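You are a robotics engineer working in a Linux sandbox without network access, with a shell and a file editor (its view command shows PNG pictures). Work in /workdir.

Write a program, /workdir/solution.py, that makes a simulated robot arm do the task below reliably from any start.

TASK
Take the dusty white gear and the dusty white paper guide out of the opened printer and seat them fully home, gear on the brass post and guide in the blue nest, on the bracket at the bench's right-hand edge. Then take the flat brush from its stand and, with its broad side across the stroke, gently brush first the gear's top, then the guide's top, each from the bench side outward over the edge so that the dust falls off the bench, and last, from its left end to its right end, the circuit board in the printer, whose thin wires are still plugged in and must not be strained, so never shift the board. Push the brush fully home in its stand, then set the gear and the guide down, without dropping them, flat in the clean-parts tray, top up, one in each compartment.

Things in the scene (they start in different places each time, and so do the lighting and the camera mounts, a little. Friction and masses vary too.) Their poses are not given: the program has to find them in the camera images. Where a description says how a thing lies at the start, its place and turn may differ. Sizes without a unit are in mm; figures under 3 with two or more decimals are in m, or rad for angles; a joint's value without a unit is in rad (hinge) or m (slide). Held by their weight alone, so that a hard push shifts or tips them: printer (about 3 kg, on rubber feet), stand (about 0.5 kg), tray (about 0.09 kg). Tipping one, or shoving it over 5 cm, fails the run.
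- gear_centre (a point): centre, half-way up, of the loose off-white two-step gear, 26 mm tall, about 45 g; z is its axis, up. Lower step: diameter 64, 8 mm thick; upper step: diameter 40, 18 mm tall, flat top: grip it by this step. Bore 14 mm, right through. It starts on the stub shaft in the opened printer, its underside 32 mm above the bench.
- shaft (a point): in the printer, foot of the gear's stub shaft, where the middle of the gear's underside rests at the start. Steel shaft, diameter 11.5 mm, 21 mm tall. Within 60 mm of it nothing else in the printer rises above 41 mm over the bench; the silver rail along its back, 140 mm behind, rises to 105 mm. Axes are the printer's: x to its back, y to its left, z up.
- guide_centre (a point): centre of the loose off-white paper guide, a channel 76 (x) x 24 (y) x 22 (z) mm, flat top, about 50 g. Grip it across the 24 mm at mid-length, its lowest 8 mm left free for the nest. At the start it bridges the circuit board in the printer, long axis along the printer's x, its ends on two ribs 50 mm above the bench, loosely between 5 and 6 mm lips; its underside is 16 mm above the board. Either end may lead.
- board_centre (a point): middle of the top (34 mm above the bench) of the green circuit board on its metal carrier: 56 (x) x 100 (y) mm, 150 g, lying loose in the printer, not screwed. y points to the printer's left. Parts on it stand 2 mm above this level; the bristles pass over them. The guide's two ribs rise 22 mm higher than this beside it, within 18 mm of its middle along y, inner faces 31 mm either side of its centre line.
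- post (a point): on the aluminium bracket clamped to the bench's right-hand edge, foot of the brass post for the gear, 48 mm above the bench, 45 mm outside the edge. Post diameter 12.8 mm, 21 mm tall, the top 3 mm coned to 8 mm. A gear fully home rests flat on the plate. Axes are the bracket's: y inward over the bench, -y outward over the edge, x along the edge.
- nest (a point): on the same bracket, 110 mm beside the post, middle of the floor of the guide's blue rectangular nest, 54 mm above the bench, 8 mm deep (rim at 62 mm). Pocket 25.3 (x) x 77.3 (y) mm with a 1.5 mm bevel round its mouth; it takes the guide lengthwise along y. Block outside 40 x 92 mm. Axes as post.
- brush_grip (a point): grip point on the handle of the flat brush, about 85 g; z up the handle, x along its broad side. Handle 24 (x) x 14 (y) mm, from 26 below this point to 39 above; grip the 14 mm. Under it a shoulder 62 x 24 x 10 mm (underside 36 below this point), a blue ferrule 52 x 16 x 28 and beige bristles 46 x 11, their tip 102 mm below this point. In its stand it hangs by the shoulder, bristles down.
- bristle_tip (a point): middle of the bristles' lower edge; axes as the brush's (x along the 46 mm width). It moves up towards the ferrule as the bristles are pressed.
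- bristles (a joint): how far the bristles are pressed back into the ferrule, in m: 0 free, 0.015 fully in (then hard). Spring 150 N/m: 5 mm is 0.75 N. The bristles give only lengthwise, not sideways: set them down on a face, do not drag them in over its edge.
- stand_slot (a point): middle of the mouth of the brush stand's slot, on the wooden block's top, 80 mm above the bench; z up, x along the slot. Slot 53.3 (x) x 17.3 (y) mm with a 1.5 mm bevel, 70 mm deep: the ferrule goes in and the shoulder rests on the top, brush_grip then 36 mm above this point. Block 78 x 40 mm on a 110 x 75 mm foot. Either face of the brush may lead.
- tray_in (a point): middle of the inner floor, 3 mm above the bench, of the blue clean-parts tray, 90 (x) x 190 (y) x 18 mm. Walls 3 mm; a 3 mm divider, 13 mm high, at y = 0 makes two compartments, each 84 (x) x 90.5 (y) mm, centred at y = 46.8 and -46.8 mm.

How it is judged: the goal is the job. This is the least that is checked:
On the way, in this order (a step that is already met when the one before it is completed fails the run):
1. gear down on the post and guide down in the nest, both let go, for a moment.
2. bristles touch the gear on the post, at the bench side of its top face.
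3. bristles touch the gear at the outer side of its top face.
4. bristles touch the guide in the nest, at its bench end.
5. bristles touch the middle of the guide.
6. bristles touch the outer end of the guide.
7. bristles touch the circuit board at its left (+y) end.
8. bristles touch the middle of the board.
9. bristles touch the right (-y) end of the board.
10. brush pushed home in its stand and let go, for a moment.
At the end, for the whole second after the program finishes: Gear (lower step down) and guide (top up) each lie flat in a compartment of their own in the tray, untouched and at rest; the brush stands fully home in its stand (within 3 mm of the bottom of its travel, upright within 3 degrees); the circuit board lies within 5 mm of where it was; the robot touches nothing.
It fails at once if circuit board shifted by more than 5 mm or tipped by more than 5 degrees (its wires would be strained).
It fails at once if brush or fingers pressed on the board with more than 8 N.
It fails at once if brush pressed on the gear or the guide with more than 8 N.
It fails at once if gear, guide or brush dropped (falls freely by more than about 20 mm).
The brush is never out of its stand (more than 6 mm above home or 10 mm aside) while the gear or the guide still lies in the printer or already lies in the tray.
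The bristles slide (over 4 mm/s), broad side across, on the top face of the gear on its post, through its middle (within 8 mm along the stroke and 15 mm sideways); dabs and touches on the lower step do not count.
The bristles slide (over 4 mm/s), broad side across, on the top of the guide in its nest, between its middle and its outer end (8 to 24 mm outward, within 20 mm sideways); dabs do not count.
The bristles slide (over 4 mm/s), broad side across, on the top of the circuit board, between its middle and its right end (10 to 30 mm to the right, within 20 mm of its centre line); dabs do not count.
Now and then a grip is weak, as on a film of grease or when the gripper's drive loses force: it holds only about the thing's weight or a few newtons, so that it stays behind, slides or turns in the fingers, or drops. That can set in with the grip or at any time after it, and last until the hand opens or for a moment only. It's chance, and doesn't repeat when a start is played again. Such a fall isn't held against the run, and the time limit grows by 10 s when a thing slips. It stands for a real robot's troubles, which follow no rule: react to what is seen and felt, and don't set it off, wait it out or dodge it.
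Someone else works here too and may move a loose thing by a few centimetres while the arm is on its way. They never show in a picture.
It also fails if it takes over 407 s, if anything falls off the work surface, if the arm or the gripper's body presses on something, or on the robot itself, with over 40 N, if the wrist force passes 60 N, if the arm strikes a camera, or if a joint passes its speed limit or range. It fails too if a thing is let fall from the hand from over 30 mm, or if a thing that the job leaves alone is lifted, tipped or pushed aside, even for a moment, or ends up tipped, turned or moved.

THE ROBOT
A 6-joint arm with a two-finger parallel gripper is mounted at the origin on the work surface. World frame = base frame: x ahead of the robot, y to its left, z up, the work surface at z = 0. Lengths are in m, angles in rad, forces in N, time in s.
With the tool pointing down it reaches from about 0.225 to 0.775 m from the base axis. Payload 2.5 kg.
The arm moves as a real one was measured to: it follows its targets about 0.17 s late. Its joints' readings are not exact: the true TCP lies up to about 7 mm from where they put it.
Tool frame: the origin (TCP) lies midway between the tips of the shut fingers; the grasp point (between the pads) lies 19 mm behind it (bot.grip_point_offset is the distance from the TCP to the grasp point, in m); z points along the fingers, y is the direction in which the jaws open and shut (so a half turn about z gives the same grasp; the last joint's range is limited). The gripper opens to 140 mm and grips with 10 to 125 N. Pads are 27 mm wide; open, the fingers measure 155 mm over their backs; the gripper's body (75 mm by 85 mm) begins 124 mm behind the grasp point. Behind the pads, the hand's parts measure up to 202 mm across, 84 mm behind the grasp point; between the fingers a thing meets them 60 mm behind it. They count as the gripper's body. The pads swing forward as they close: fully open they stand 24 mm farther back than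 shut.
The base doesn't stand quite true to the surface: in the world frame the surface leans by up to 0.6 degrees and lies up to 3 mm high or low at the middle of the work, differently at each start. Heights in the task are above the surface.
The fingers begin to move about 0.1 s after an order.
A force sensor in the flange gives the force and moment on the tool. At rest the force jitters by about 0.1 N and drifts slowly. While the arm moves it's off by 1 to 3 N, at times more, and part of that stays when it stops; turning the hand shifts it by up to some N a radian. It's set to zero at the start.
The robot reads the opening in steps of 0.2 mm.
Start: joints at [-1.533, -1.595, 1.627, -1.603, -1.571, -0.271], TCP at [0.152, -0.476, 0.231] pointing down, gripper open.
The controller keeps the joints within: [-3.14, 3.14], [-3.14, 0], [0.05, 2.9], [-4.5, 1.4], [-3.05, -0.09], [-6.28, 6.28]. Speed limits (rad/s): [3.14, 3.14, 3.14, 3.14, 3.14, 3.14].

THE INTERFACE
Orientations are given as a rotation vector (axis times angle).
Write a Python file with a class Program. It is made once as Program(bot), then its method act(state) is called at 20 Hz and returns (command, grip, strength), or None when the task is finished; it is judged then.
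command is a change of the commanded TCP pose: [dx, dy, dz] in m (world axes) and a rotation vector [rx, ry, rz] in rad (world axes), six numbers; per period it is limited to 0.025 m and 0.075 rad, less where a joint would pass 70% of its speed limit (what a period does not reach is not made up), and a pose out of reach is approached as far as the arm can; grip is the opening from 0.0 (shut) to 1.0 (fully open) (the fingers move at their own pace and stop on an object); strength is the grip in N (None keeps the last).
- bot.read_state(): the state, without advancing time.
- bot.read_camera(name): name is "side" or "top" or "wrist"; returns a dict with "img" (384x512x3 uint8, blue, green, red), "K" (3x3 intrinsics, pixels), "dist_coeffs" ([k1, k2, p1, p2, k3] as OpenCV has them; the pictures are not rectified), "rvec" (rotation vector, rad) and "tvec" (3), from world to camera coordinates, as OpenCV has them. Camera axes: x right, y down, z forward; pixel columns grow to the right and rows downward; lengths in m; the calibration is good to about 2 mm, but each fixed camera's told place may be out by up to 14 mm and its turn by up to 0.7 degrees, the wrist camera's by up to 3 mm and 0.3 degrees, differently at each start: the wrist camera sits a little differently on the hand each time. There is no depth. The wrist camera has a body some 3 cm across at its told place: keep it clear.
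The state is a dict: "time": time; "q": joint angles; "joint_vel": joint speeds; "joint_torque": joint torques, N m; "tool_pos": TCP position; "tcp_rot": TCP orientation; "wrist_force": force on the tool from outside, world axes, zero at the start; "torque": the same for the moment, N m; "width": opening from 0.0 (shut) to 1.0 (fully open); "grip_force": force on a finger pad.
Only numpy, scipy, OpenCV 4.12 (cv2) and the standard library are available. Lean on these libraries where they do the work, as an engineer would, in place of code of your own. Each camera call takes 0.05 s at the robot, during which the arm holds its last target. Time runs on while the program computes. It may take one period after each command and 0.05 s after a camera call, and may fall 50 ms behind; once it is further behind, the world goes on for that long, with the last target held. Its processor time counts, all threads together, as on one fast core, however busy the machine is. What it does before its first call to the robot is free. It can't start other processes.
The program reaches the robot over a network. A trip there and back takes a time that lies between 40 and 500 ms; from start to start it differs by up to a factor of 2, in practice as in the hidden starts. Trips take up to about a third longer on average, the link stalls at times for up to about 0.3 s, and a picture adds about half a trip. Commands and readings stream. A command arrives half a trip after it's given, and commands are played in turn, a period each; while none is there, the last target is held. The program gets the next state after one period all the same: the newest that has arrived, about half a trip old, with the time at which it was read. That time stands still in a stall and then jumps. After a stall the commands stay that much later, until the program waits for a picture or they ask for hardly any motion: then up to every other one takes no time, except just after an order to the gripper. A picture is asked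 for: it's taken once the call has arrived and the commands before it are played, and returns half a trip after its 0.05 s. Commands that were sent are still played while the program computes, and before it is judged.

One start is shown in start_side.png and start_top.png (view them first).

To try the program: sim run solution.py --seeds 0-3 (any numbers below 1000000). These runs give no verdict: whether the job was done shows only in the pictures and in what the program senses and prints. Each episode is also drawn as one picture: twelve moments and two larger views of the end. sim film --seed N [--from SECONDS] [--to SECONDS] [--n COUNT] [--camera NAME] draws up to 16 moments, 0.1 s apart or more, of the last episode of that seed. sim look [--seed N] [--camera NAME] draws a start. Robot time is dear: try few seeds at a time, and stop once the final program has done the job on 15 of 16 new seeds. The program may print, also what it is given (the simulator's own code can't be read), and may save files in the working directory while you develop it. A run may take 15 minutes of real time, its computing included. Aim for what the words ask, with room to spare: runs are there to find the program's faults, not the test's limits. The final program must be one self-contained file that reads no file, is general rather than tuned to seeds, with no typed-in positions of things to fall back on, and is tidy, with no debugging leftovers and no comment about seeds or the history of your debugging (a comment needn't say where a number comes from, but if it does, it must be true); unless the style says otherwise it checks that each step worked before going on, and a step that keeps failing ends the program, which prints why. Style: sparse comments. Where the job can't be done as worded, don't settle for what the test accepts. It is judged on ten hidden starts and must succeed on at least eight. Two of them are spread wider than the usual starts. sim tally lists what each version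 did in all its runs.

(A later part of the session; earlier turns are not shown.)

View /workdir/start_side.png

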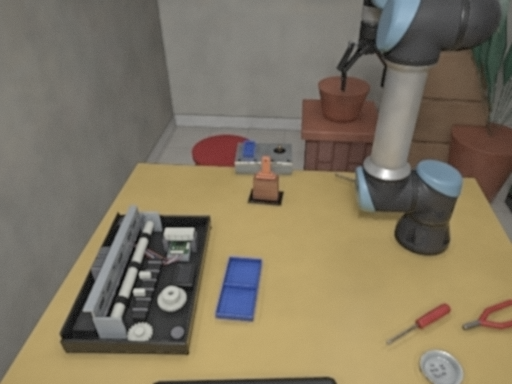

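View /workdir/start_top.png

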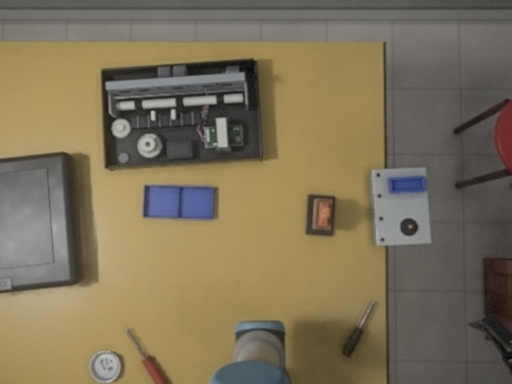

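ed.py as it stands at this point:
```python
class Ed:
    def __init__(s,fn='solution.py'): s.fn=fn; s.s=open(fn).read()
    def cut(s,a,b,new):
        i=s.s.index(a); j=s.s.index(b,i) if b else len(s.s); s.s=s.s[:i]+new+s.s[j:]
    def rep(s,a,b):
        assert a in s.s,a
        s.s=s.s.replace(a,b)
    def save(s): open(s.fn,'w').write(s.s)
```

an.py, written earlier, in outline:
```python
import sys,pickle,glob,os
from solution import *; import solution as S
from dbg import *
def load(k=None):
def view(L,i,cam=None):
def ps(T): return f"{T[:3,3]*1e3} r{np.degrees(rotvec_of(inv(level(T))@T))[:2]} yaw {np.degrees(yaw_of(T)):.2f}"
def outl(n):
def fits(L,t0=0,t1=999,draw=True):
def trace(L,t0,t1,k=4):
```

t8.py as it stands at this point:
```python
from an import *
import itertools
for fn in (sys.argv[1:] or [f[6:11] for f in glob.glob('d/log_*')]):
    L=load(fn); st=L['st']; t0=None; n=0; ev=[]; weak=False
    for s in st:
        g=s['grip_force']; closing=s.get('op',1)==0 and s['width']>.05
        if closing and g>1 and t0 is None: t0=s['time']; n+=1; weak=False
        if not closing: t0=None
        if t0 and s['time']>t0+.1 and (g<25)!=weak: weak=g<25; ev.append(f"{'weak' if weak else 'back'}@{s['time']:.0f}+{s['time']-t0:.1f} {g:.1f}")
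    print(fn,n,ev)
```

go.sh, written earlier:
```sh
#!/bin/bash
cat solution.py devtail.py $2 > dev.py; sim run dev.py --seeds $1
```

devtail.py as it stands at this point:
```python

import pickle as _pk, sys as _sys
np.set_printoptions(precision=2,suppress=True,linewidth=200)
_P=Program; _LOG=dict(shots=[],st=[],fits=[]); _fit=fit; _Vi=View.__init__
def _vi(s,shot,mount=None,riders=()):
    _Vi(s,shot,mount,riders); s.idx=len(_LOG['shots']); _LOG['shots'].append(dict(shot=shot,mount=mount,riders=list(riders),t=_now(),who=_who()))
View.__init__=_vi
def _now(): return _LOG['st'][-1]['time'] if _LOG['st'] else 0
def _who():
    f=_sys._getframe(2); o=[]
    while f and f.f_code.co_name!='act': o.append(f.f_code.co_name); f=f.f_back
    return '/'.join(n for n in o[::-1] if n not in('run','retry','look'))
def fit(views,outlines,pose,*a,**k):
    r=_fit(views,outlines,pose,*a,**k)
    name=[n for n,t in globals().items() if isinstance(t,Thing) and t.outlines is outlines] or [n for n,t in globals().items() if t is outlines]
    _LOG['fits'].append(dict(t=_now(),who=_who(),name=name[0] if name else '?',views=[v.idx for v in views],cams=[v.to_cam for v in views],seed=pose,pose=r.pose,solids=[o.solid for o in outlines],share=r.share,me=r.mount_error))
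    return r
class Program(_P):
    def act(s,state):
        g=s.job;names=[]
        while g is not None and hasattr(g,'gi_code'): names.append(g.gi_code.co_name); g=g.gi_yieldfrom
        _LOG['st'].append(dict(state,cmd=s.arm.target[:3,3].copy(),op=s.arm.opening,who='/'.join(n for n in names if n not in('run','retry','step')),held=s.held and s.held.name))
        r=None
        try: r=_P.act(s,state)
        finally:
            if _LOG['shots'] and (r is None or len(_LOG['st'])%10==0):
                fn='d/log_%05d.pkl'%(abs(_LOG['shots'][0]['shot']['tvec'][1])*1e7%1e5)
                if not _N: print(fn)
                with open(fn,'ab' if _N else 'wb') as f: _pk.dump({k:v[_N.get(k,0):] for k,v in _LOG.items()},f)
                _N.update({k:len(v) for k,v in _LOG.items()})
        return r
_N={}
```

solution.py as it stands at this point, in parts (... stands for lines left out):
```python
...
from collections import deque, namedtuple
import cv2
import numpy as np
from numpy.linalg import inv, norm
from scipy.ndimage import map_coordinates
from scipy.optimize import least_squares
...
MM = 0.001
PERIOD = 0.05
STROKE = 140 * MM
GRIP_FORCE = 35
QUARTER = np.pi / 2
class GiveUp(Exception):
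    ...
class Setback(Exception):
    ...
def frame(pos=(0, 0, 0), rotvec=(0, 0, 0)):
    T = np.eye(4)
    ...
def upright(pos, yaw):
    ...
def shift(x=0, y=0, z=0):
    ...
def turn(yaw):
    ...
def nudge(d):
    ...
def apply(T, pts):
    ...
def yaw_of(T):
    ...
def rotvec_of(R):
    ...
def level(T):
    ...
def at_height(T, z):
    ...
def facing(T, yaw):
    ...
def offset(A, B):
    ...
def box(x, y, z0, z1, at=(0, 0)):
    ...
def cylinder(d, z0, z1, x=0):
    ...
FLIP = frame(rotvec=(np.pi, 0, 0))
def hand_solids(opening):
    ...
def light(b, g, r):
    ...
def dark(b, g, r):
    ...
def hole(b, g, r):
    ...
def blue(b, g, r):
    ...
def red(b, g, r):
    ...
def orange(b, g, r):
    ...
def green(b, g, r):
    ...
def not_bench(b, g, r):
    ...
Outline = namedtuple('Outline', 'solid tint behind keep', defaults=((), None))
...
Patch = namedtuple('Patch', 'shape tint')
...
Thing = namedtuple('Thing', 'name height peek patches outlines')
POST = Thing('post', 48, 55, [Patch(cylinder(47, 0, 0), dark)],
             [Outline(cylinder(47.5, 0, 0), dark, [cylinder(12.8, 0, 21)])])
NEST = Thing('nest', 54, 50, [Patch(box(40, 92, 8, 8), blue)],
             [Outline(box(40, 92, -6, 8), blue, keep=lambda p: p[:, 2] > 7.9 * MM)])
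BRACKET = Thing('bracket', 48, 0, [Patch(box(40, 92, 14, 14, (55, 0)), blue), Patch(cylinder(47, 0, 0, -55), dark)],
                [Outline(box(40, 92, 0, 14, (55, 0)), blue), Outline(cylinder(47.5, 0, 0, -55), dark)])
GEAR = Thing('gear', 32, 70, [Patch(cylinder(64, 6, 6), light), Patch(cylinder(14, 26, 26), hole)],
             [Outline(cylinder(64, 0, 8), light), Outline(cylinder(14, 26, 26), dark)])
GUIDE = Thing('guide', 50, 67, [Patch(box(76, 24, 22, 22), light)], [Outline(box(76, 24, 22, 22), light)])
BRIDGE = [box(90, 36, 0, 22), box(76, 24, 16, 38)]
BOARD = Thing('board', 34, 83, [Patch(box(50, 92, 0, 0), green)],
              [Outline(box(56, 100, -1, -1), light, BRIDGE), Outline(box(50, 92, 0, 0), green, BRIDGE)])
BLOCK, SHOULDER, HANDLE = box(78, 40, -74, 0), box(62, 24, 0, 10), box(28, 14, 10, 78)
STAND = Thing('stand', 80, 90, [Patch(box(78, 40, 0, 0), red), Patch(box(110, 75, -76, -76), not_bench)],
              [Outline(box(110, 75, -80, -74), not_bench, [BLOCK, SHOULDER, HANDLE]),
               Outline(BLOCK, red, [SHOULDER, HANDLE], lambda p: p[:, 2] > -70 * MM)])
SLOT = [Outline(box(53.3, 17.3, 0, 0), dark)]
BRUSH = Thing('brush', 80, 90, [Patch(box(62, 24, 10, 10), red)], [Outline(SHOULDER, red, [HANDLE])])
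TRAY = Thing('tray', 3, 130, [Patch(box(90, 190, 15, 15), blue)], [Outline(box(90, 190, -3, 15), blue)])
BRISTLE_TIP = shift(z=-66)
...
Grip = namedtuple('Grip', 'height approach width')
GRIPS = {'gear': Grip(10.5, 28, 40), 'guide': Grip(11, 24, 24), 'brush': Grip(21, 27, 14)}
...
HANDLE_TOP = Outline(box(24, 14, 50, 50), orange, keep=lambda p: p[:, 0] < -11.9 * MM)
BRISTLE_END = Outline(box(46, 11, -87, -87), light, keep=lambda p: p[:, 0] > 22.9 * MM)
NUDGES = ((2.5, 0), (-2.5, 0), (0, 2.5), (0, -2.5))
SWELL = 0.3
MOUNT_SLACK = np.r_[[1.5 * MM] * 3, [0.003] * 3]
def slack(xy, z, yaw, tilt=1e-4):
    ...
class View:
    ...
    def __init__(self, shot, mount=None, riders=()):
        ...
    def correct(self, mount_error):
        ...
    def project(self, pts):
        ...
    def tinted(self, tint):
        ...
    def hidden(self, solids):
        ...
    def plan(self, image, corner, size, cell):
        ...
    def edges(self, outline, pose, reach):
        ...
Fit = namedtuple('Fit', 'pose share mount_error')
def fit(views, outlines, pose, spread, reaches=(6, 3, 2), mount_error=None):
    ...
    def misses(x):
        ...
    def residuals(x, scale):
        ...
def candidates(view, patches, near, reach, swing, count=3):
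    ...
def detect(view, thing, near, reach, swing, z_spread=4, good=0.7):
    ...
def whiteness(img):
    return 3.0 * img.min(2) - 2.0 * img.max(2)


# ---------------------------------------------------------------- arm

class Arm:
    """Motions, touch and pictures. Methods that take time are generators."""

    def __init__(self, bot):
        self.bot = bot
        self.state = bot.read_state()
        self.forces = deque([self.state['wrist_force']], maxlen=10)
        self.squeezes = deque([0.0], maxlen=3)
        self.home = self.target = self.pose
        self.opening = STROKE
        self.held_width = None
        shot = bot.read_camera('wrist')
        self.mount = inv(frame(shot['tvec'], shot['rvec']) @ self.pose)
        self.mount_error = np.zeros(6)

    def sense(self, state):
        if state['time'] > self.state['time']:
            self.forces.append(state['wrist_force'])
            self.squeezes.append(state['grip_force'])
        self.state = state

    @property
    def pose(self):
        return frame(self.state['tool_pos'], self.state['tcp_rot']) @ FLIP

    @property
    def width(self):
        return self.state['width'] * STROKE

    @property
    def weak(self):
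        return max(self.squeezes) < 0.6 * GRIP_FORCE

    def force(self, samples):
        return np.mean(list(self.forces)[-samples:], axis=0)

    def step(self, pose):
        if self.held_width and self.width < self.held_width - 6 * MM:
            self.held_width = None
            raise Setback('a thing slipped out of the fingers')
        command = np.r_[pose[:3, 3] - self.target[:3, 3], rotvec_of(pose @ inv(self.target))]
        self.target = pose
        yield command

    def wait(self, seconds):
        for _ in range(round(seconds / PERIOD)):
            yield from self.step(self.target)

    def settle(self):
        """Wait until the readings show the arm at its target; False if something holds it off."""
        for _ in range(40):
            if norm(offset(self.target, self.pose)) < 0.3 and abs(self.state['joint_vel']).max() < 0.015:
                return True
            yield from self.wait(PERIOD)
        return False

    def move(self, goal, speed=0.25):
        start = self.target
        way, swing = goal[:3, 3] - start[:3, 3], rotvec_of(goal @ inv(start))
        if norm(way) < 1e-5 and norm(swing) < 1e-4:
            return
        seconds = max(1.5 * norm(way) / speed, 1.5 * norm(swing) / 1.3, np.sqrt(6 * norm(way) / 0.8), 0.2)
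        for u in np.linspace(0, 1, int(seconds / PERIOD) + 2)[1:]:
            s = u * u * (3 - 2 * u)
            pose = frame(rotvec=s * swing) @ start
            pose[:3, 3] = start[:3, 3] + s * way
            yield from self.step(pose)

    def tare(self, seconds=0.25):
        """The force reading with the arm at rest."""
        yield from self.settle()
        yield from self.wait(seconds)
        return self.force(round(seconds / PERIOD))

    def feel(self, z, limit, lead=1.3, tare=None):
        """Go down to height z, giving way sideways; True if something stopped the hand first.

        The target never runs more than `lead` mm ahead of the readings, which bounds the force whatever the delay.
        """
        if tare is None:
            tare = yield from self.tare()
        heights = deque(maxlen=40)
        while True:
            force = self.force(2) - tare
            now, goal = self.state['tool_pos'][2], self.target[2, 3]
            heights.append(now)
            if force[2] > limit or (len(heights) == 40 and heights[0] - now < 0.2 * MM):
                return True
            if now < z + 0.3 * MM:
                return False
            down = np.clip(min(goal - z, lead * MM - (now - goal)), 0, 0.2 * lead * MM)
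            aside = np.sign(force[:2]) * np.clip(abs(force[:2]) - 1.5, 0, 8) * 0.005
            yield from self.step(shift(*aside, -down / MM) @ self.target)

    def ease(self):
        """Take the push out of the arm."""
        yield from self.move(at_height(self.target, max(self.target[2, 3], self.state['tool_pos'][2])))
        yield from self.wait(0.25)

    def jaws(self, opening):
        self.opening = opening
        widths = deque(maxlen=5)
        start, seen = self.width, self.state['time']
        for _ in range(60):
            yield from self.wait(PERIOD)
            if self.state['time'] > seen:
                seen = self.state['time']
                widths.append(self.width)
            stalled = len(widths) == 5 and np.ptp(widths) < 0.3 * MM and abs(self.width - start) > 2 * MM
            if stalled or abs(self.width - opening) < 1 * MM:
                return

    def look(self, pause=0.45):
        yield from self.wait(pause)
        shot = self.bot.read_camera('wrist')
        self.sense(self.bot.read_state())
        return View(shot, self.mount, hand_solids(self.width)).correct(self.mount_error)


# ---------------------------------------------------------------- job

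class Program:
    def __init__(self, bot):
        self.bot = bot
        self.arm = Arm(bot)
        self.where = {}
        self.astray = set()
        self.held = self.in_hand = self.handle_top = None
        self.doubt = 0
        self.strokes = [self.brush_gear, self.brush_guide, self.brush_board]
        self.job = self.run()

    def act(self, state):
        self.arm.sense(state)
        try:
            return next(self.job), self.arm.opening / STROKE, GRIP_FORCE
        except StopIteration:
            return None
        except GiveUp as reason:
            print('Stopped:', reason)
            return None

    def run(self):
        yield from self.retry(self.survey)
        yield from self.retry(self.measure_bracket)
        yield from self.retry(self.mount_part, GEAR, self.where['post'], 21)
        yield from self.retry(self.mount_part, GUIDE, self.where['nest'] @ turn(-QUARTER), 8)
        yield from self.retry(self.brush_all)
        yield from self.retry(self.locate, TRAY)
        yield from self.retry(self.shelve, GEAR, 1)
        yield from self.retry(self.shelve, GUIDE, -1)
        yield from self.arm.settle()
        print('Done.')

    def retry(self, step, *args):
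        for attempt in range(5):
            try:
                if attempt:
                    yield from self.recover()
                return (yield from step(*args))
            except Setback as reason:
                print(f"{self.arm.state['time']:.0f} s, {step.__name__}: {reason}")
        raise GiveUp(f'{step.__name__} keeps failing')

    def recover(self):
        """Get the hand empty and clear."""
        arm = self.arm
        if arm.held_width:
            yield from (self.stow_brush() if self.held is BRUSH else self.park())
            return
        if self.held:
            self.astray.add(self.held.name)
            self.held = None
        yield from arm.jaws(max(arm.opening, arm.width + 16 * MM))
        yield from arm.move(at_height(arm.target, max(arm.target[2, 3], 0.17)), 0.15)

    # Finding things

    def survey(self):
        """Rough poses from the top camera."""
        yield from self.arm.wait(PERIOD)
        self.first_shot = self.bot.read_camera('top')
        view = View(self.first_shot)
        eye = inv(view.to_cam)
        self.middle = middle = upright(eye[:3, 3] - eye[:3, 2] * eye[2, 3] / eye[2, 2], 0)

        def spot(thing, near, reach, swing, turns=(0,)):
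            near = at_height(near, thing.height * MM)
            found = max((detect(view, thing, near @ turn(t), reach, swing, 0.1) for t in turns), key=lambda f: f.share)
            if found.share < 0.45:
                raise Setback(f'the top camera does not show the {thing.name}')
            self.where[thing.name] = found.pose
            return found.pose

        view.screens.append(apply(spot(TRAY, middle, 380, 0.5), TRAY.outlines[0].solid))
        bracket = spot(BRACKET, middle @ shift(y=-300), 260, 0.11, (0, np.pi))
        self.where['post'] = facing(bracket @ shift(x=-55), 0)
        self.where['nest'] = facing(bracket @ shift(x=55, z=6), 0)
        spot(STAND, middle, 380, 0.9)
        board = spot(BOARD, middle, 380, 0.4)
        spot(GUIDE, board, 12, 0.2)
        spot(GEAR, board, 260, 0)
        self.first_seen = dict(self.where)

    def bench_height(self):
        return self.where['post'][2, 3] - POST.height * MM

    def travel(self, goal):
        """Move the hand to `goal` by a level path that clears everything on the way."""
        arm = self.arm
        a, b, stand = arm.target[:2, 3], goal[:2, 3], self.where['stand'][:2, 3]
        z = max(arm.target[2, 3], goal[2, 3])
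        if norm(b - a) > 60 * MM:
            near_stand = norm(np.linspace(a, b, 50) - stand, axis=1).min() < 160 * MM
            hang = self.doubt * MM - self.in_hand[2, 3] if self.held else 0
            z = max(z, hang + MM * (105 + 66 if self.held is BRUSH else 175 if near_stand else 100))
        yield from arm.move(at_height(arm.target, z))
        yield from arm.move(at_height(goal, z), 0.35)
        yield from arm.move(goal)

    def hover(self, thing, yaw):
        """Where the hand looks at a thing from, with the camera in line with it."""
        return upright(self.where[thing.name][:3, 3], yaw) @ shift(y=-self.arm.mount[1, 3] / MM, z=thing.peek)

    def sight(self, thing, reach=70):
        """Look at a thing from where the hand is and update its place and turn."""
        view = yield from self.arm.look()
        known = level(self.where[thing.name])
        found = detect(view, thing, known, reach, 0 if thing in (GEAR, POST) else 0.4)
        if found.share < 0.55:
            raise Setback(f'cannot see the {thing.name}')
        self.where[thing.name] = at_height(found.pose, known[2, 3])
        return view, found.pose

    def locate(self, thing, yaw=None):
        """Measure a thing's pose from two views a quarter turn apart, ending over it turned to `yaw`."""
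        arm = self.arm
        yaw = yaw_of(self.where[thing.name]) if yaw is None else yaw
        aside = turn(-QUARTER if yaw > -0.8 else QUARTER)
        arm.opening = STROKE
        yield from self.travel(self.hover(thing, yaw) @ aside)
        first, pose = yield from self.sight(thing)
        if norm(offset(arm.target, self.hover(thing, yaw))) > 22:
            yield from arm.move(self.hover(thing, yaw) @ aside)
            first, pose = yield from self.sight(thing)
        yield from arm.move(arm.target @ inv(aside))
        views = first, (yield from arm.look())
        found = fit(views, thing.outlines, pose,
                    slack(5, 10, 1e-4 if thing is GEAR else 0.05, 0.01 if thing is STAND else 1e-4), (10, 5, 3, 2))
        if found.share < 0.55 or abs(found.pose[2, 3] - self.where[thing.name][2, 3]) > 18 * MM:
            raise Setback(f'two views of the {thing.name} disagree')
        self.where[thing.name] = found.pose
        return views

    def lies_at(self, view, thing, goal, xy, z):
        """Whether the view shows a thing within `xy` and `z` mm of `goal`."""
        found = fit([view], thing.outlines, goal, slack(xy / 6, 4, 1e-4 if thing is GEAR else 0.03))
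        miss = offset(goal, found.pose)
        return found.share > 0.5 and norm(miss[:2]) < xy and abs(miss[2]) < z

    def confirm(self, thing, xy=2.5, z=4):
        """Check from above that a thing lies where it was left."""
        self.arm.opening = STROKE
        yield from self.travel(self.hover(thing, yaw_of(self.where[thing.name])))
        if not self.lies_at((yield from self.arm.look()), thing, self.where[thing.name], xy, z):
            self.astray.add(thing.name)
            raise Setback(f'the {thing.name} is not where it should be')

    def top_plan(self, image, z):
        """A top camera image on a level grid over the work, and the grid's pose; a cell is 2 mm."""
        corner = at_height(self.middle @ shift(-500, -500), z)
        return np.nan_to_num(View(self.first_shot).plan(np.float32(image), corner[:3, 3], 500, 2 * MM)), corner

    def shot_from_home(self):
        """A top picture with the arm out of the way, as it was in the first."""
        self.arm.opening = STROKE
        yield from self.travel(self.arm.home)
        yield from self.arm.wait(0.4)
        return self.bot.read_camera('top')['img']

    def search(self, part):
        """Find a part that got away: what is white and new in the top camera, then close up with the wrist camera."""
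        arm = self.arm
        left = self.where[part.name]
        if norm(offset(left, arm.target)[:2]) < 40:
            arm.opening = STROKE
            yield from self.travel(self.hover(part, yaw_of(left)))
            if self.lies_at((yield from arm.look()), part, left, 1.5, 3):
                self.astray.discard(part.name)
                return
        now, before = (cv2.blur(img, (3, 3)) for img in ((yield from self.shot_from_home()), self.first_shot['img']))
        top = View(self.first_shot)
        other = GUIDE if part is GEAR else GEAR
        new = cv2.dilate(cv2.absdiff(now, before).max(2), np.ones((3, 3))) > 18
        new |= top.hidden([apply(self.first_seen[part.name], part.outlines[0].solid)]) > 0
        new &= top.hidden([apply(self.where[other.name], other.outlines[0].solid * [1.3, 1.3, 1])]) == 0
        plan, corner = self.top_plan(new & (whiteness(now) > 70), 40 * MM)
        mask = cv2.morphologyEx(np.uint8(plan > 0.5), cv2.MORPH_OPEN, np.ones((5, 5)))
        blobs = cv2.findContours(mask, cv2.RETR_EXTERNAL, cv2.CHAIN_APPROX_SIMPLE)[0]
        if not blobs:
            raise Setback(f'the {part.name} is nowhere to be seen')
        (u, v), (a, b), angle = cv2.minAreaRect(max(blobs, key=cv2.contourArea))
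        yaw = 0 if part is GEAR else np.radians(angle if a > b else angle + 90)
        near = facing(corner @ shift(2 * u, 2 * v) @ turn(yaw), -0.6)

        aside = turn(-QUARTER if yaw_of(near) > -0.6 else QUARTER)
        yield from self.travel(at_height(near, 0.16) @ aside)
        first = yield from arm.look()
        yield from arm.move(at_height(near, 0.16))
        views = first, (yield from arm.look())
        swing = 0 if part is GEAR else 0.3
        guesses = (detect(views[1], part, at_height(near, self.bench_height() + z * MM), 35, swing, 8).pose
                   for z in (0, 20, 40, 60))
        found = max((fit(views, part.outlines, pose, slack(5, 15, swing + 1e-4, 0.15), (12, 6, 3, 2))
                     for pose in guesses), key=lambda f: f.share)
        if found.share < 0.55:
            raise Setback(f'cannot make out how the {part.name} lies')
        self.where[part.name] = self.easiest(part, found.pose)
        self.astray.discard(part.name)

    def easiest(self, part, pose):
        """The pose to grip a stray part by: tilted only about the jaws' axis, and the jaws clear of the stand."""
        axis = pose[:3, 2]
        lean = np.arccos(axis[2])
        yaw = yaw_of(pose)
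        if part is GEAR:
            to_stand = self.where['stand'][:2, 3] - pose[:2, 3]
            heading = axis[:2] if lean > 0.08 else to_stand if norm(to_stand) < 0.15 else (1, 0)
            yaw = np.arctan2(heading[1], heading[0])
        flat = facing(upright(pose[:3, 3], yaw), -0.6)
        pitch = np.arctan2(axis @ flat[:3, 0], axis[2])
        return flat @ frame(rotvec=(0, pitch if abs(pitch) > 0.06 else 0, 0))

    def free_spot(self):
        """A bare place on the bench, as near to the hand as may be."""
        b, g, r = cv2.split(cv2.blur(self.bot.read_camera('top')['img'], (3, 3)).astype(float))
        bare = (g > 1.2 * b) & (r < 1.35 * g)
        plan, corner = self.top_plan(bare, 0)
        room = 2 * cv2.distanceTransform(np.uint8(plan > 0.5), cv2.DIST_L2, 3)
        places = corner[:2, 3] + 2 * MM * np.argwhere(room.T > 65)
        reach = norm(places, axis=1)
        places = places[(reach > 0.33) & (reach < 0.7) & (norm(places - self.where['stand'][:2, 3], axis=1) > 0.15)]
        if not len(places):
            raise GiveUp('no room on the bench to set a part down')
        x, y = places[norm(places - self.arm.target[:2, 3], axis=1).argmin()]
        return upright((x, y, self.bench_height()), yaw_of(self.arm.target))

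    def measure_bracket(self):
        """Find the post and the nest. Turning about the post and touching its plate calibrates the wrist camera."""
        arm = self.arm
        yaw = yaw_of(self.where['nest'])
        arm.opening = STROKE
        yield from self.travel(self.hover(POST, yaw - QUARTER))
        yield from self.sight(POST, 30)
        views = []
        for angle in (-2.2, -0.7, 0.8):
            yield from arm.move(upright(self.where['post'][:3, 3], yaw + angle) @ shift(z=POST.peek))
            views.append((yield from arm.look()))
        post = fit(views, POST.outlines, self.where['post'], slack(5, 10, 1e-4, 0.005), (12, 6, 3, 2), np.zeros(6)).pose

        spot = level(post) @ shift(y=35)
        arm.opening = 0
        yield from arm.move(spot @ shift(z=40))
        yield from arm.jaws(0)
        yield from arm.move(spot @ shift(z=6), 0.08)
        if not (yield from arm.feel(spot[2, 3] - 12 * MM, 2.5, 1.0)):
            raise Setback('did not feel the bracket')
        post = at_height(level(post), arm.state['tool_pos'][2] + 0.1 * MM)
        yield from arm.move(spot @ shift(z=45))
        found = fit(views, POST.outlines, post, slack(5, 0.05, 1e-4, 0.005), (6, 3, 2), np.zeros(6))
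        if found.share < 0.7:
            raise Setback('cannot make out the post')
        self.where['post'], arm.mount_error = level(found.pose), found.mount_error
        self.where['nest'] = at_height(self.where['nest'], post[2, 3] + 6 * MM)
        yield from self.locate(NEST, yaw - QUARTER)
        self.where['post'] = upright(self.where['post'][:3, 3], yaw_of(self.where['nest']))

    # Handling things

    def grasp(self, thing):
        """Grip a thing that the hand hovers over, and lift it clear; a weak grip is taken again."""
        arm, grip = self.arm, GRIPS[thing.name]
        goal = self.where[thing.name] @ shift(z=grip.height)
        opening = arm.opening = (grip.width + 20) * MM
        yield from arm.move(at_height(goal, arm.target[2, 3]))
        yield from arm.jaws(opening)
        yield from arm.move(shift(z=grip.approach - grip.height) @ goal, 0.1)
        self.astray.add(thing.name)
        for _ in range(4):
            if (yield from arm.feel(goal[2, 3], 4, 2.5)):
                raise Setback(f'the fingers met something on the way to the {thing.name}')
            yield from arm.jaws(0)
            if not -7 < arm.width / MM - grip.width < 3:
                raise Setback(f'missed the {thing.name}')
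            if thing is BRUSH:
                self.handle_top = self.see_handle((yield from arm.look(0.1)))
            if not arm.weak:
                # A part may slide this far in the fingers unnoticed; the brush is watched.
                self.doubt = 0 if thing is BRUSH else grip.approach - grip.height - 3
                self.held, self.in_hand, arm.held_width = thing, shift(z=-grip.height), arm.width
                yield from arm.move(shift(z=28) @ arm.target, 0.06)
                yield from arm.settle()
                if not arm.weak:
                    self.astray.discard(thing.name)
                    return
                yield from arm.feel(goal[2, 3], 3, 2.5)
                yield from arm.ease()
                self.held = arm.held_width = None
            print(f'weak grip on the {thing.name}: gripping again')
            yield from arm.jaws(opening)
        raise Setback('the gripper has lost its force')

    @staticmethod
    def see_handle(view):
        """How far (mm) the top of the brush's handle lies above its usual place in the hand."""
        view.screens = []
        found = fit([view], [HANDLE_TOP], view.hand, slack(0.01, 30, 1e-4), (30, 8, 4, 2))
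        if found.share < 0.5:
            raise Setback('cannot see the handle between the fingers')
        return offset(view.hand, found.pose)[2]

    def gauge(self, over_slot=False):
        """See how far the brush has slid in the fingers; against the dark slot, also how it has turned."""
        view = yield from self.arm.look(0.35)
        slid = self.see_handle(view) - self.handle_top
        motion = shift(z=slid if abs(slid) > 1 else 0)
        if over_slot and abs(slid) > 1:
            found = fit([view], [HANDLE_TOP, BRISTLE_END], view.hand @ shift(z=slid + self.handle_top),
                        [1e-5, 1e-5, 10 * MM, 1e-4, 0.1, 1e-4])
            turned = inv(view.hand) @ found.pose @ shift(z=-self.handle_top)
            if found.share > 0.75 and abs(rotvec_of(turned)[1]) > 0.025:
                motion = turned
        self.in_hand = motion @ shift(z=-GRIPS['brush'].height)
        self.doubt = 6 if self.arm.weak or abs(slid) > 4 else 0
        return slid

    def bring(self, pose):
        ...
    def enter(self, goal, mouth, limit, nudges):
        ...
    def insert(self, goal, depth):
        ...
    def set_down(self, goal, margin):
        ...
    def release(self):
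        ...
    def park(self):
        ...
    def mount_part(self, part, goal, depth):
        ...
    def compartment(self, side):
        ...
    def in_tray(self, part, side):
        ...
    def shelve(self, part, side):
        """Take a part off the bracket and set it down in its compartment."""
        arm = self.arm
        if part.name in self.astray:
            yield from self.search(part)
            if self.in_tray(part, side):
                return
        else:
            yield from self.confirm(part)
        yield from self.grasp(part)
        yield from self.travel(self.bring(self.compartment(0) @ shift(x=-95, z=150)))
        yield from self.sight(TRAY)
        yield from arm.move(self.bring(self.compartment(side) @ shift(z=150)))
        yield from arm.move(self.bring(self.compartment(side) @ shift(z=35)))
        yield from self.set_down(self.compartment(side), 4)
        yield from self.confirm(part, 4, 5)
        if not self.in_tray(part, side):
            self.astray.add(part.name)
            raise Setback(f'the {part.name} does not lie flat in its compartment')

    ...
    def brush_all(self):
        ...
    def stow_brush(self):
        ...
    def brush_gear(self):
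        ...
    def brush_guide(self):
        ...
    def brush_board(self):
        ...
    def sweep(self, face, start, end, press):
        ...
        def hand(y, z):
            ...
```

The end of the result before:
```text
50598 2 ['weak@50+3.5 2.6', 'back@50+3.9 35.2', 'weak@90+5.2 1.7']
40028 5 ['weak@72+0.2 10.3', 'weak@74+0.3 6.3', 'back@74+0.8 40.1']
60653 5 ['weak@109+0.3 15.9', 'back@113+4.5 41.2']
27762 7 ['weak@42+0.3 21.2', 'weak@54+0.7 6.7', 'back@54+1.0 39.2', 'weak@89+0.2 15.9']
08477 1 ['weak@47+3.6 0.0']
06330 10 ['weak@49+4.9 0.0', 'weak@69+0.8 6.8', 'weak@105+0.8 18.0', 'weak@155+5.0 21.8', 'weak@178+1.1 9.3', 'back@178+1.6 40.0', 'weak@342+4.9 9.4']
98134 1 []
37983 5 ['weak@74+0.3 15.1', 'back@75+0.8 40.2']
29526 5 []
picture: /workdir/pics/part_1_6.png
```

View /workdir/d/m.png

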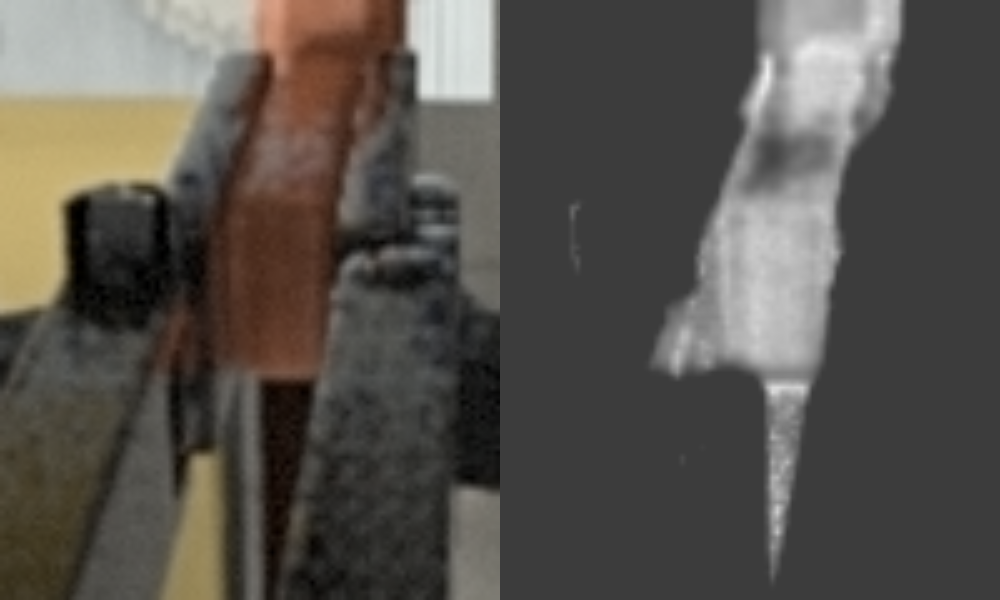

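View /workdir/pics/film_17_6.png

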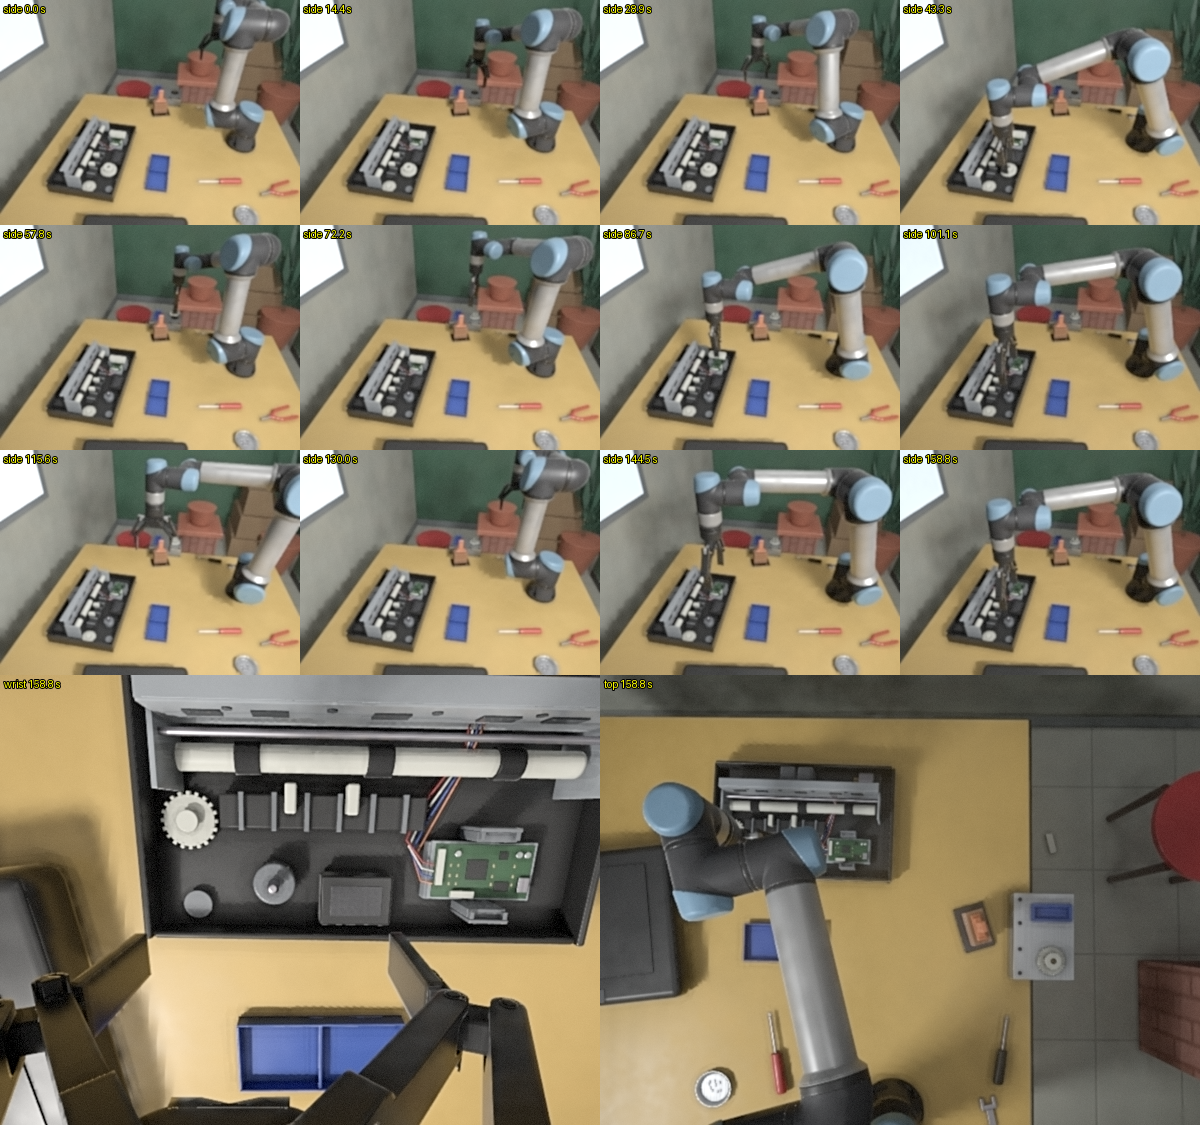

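```bash
cd /workdir; python3 - <<'E'
from ed import *
e=Ed()
e.cut("    def move(self, goal","    def tare(",'''    def move(self, goal, speed=0.25, bow=None):
        """A smooth move; `bow` gives the offset from the straight line for each share of the way."""
        start = self.target
        way, swing = goal[:3, 3] - start[:3, 3], rotvec_of(goal @ inv(start))
        if norm(way) < 1e-5 and norm(swing) < 1e-4:
            return
        seconds = max(1.5 * norm(way) / speed, 1.5 * norm(swing) / 1.3, np.sqrt(6 * norm(way) / 0.8), 0.2)
        for u in np.linspace(0, 1, int(seconds / PERIOD) + 2)[1:]:
            s = u * u * (3 - 2 * u)
            pose = frame(rotvec=s * swing) @ start
            pose[:3, 3] = start[:3, 3] + s * way + (bow(s) if bow else 0)
            yield from self.step(pose)

''')
e.cut("    def travel(self","    def hover(",'''    def travel(self, goal):
        """Move the hand to `goal` by a level path: low and round the brush stand where it can, else over it."""
        arm = self.arm
        z, bow = max(arm.target[2, 3], goal[2, 3]), None
        if norm(goal[:2, 3] - arm.target[:2, 3]) > 60 * MM:
            if self.held is BRUSH:
                lowest = 105 - BRISTLE_TIP[2, 3] / MM
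            else:
                bow = self.way_round(arm.target[:3, 3], goal[:3, 3])
                lowest = 85 if bow else 165
            hang = self.doubt * MM - self.in_hand[2, 3] if self.held else 15 * MM
            z = max(z, self.bench_height() + lowest * MM + hang)
        yield from arm.move(at_height(arm.target, z))
        yield from arm.move(at_height(goal, z), 0.3, bow)
        yield from arm.move(goal)

    def way_round(self, a, b):
        """The least bow in the line from a to b that clears the stand and keeps over the bench, if there is one."""
        clearance = (115 if self.held else 150) * MM
        across = np.cross(b - a, (0, 0, 1)) / norm((b - a)[:2])
        s = np.linspace(0, 1, 40)[:, None]
        for depth in (0, 40, -40, 80, -80, 120, -120, 160, -160) if self.held else (0,):
            def bow(s):
                return depth * MM * np.sin(np.pi * s) * across

            path = (a + s * (b - a) + bow(s))[:, :2]
            inside = (path[:, 0].max() < max(a[0], b[0], self.where['board'][0, 3]) + 30 * MM
                      and path[:, 1].min() > min(a[1], b[1]) - MM and norm(path, axis=1).min() > 0.28)
            if inside and norm(path - self.where['stand'][:2, 3], axis=1).min() > clearance:
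                return bow
        return None

''')
e.cut("    @staticmethod\n    def see_handle","        motion = shift(z=slid",'''    @staticmethod
    def see_handle(view, last=None):
        """How far (mm) the top of the brush's handle lies above its usual place in the hand."""
        view.screens = []
        if last is not None:
            for tint in (orange, red):
                found = fit([view], [HANDLE_TOP._replace(tint=tint)], view.hand @ shift(z=last),
                            slack(0.01, 30, 1e-4), (2, 2))
                if found.share > 0.7 and abs(offset(view.hand, found.pose)[2] - last) < 1.2:
                    return last
        found = fit([view], [HANDLE_TOP], view.hand @ shift(z=-10), slack(0.01, 30, 1e-4), (22, 8, 4, 2))
        return offset(view.hand, found.pose)[2] if found.share > 0.5 else last

    def gauge(self, over_slot=False):
        """See how far the brush has slid in the fingers; against the dark slot, also how it has turned."""
        view = yield from self.arm.look(0.35)
        self.slid = slid = self.see_handle(view, self.handle_top + self.slid) - self.handle_top
''')
e.rep("motion = shift(z=slid if abs(slid) > 1 else 0)","motion = shift(z=slid)")
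e.rep("if over_slot and abs(slid) > 1:","if over_slot and slid:")
e.rep("self.handle_top = self.see_handle((yield from arm.look(0.1)))","self.handle_top, self.slid = self.see_handle((yield from arm.look(0.1))) or 0, 0")
e.rep("self.doubt = 0\n","self.doubt = self.slid = self.bumps = 0\n")
e.rep("if not -7 < arm.width / MM - grip.width < 3:","if not 0.86 * grip.width < arm.width / MM < grip.width + 3:")
e.rep("(grip.width + 20) * MM","(grip.width + 16) * MM")
e.rep('''                raise Setback(f'the fingers met''','''                self.bumps += 1
                raise Setback(f'the fingers met''')
e.rep('''            heading = axis[:2] if lean > 0.08 else to_stand if norm(to_stand) < 0.15 else (1, 0)
            yaw = np.arctan2(heading[1], heading[0])
''','''            heading = axis[:2] if lean > 0.08 else to_stand
            yaw = np.arctan2(heading[1], heading[0]) if lean > 0.08 or norm(to_stand) < 0.11 else 1.2 * self.bumps
''')
e.rep('''        new &= top.hidden([apply(self.where[other.name], other.outlines[0].solid * [1.3, 1.3, 1])]) == 0
''','''        new &= top.hidden([apply(poses[other.name], other.outlines[0].solid * [1.2, 1.2, 1])
                           for poses in (self.where, self.first_seen)]) == 0
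''')
e.rep('''shift(x=-95, z=150)))
        yield from self.sight(TRAY)
        yield from arm.move(self.bring(self.compartment(side) @ shift(z=150)))
''','''shift(x=-80, z=95)))
        yield from self.sight(TRAY)
        yield from arm.move(self.bring(self.compartment(side) @ shift(z=95)))
''')
e.save()
e=Ed('devtail.py')
e.rep("class Program(_P):\n",'''class Program(_P):
    def brush_board(s):
        b0=s.where['board'].copy(); v=s.bring(b0 @ shift(x=-55, z=55) @ inv(BRISTLE_TIP))
        yield from _P.brush_board(s)
        b1=s.where['board'].copy(); yield from s.travel(v); yield from s.sight(BOARD)
        print('DEV board shift',offset(b1,s.where['board'])[:2],'handle',round(s.handle_top,1),'slid',round(s.slid,1))
''')
e.rep("        return r\n_N","        if r is not None and s.arm.held_width and s.arm.weak: r=(r[0],r[1],70)\n        return r\n_N")
e.save()
E
cat >> an.py <<'E'
E
cat > sm.py <<'E'
from an import *
import itertools
for k in sys.argv[1:]:
    L=load(k); G=[(w,list(g)) for w,g in itertools.groupby(L['st'],lambda s:s['who'].replace('/wait','').replace('/settle',''))]
    F=lambda g:np.array([s['wrist_force'] for s in g])
    o=[]; 
    for i,(w,g) in enumerate(G):
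        if w.endswith('sweep/tare') and G[i-2][0]==w and G[i+1][0].endswith('move') and not G[i+2][0].endswith('tare'):
            f0=F(G[i-2][1])[-10:].mean(0); st=F(G[i+1][1])[10:-22]-f0
            o.append(f"{w.split('/')[1][6:]} dF {(F(g)[-10:].mean(0)-f0)[2]:.2f} stroke {st[:,2].mean():.2f} max {st[:,2].max():.1f}")
    lat=[f"{g[-1]['time']:.0f}:{np.linalg.norm((g[-1]['cmd']-g[0]['cmd'])[:2])*1e3:.1f}" for w,g in G if w.endswith('feel') and ('insert' in w or 'enter' in w)]
    sh={}
    for f in L['fits']:
        if f['name']!='?' and 'survey' not in f['who']: sh.setdefault(f['name']+str(len(f['views'])),[]).append(f['share'])
    print(k,o,'\n   lateral give',[x for x in lat if not x.endswith('0.0')],'\n   ',{a:round(float(min(b)),2) for a,b in sh.items()})
    print('    lies_at',[(f['name'],offset(f['seed'],f['pose']).round(1).tolist()) for f in L['fits'] if 'lies_at' in f['who']])
E
./go.sh 9-12 | tee o.txt; K=$(grep -o 'log_[0-9]*' o.txt | cut -c5-); python3 sm.py $K; python3 t8.py $K
```

```text
seed 9: ran (244.47 s, 4.08 s of it while the program computed)
  peaks (forces smoothed over 0.04 s; joint_speed as a share of its limit): {'wrist_N': 19.73, 'joint_speed': 0.54}; upsets: ['tray was moved 22 mm at 46.3 s']
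  printed:
    d/log_91508.pkl
    DEV board shift [-0.05  0.17] handle 0.5 slid 0.0
    Done.
seed 10: ran (223.07 s, 3.76 s of it while the program computed)
  peaks (forces smoothed over 0.04 s; joint_speed as a share of its limit): {'wrist_N': 18.43, 'joint_speed': 0.55}
  printed:
    d/log_71969.pkl
    DEV board shift [-0.01  0.  ] handle -1.1 slid 0.0
    Done.
seed 11: ran (227.36 s, 3.65 s of it while the program computed)
  peaks (forces smoothed over 0.04 s; joint_speed as a share of its limit): {'wrist_N': 19.39, 'joint_speed': 0.53}
  printed:
    d/log_20430.pkl
    DEV board shift [0.03 0.01] handle -1.3 slid 0.0
    Done.
seed 12: ran (220.97 s, 4.01 s of it while the program computed)
  peaks (forces smoothed over 0.04 s; joint_speed as a share of its limit): {'wrist_N': 20.02, 'joint_speed': 0.52}
  printed:
    d/log_30259.pkl
    weak grip on the brush: gripping again
    DEV board shift [0.07 0.05] handle 5.4 slid 0.0
    Done.
seed 9 drawn, picture: /workdir/pics/film_21_9.png
seed 10 drawn, picture: /workdir/pics/film_21_10.png
seed 11 drawn, picture: /workdir/pics/film_21_11.png
seed 12 drawn, picture: /workdir/pics/film_21_12.png
4 run
91508 ['gear dF 1.22 stroke 1.27 max 1.5', 'guide dF 1.20 stroke 0.91 max 1.3', 'board dF 1.15 stroke 0.76 max 1.2'] 
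   lateral give [] 
    {'POST1': 1.0, 'POST3': 1.0, 'NEST1': 1.0, 'NEST2': 1.0, 'GEAR1': 0.66, 'GEAR2': 0.9, 'GUIDE1': 1.0, 'GUIDE2': 0.97, 'BOARD2': 0.81, 'STAND1': 0.78, 'STAND2': 0.77, 'BRUSH1': 0.93, 'BOARD1': 0.89, 'SLOT1': 1.0, 'TRAY1': 0.91, 'TRAY2': 1.0}
    lies_at [('GEAR', [-0.1, 0.1, -1.0]), ('GUIDE', [-0.1, 0.1, -0.3]), ('BRUSH', [-0.3, 0.2, 0.4]), ('BRUSH', [-0.3, 0.3, 0.1]), ('GEAR', [-0.1, 1.1, -1.1]), ('GEAR', [0.0, -0.2, 0.6]), ('GUIDE', [-0.6, 0.1, -0.5]), ('GUIDE', [-0.5, -0.0, 1.3])]
71969 ['gear dF 0.89 stroke 0.65 max 1.1', 'guide dF 1.06 stroke 0.70 max 1.4', 'board dF 1.16 stroke 0.96 max 1.7'] 
   lateral give [] 
    {'POST1': 1.0, 'POST3': 1.0, 'NEST1': 1.0, 'NEST2': 1.0, 'GEAR1': 0.56, 'GEAR2': 0.93, 'GUIDE1': 1.0, 'GUIDE2': 0.99, 'BOARD2': 0.73, 'STAND1': 0.94, 'STAND2': 0.99, 'BRUSH1': 0.91, 'BOARD1': 0.88, 'SLOT1': 1.0, 'TRAY1': 0.91, 'TRAY2': 1.0}
    lies_at [('GEAR', [-0.6, 0.2, -2.4]), ('GUIDE', [-0.3, 0.2, -2.0]), ('BRUSH', [-0.7, -0.0, 4.0]), ('BRUSH', [-0.6, 0.6, 1.6]), ('GEAR', [-0.8, 1.0, -3.3]), ('GEAR', [-0.2, 0.1, -0.0]), ('GUIDE', [-0.7, 0.1, -1.3]), ('GUIDE', [-0.7, 0.1, 0.1])]
20430 ['gear dF 1.21 stroke 1.20 max 1.5', 'guide dF 1.54 stroke 1.27 max 1.8', 'board dF 1.04 stroke 0.79 max 1.4'] 
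   lateral give [] 
    {'POST1': 1.0, 'POST3': 1.0, 'NEST1': 1.0, 'NEST2': 1.0, 'GEAR1': 0.67, 'GEAR2': 0.91, 'GUIDE1': 1.0, 'GUIDE2': 0.98, 'BOARD2': 0.82, 'STAND1': 0.75, 'STAND2': 0.75, 'BRUSH1': 0.89, 'BOARD1': 0.92, 'SLOT1': 0.93, 'TRAY1': 0.91, 'TRAY2': 1.0}
    lies_at [('GEAR', [-0.2, 0.3, -1.1]), ('GUIDE', [-0.2, 0.1, -0.9]), ('BRUSH', [-0.2, 0.6, -2.2]), ('BRUSH', [-0.3, 0.2, 0.9]), ('GEAR', [-0.2, 1.1, -0.7]), ('GEAR', [-0.2, -0.1, -0.1]), ('GUIDE', [-0.7, 0.0, -1.0]), ('GUIDE', [-1.0, 0.1, -0.3])]
30259 ['gear dF 0.43 stroke 0.06 max 0.4', 'guide dF 0.79 stroke 0.51 max 1.2', 'board dF 0.47 stroke 0.23 max 0.8'] 
   lateral give [] 
    {'POST1': 1.0, 'POST3': 1.0, 'NEST1': 1.0, 'NEST2': 1.0, 'GEAR1': 0.57, 'GEAR2': 0.89, 'GUIDE1': 1.0, 'GUIDE2': 0.95, 'BOARD2': 0.73, 'STAND1': 0.89, 'STAND2': 0.88, 'BRUSH1': 0.95, 'BOARD1': 0.94, 'SLOT1': 0.96, 'TRAY1': 0.89, 'TRAY2': 1.0}
    lies_at [('GEAR', [0.2, -0.0, 0.9]), ('GUIDE', [-0.1, -0.1, -0.1]), ('BRUSH', [-0.5, 0.6, 1.3]), ('BRUSH', [-0.5, 0.3, 1.4]), ('GEAR', [0.0, 0.8, 0.5]), ('GEAR', [0.1, -0.1, 1.4]), ('GUIDE', [-0.2, -0.2, 1.0]), ('GUIDE', [-0.1, -0.1, 2.4])]
91508 5 []
71969 5 []
20430 5 []
30259 6 ['weak@98+0.3 23.6']
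```

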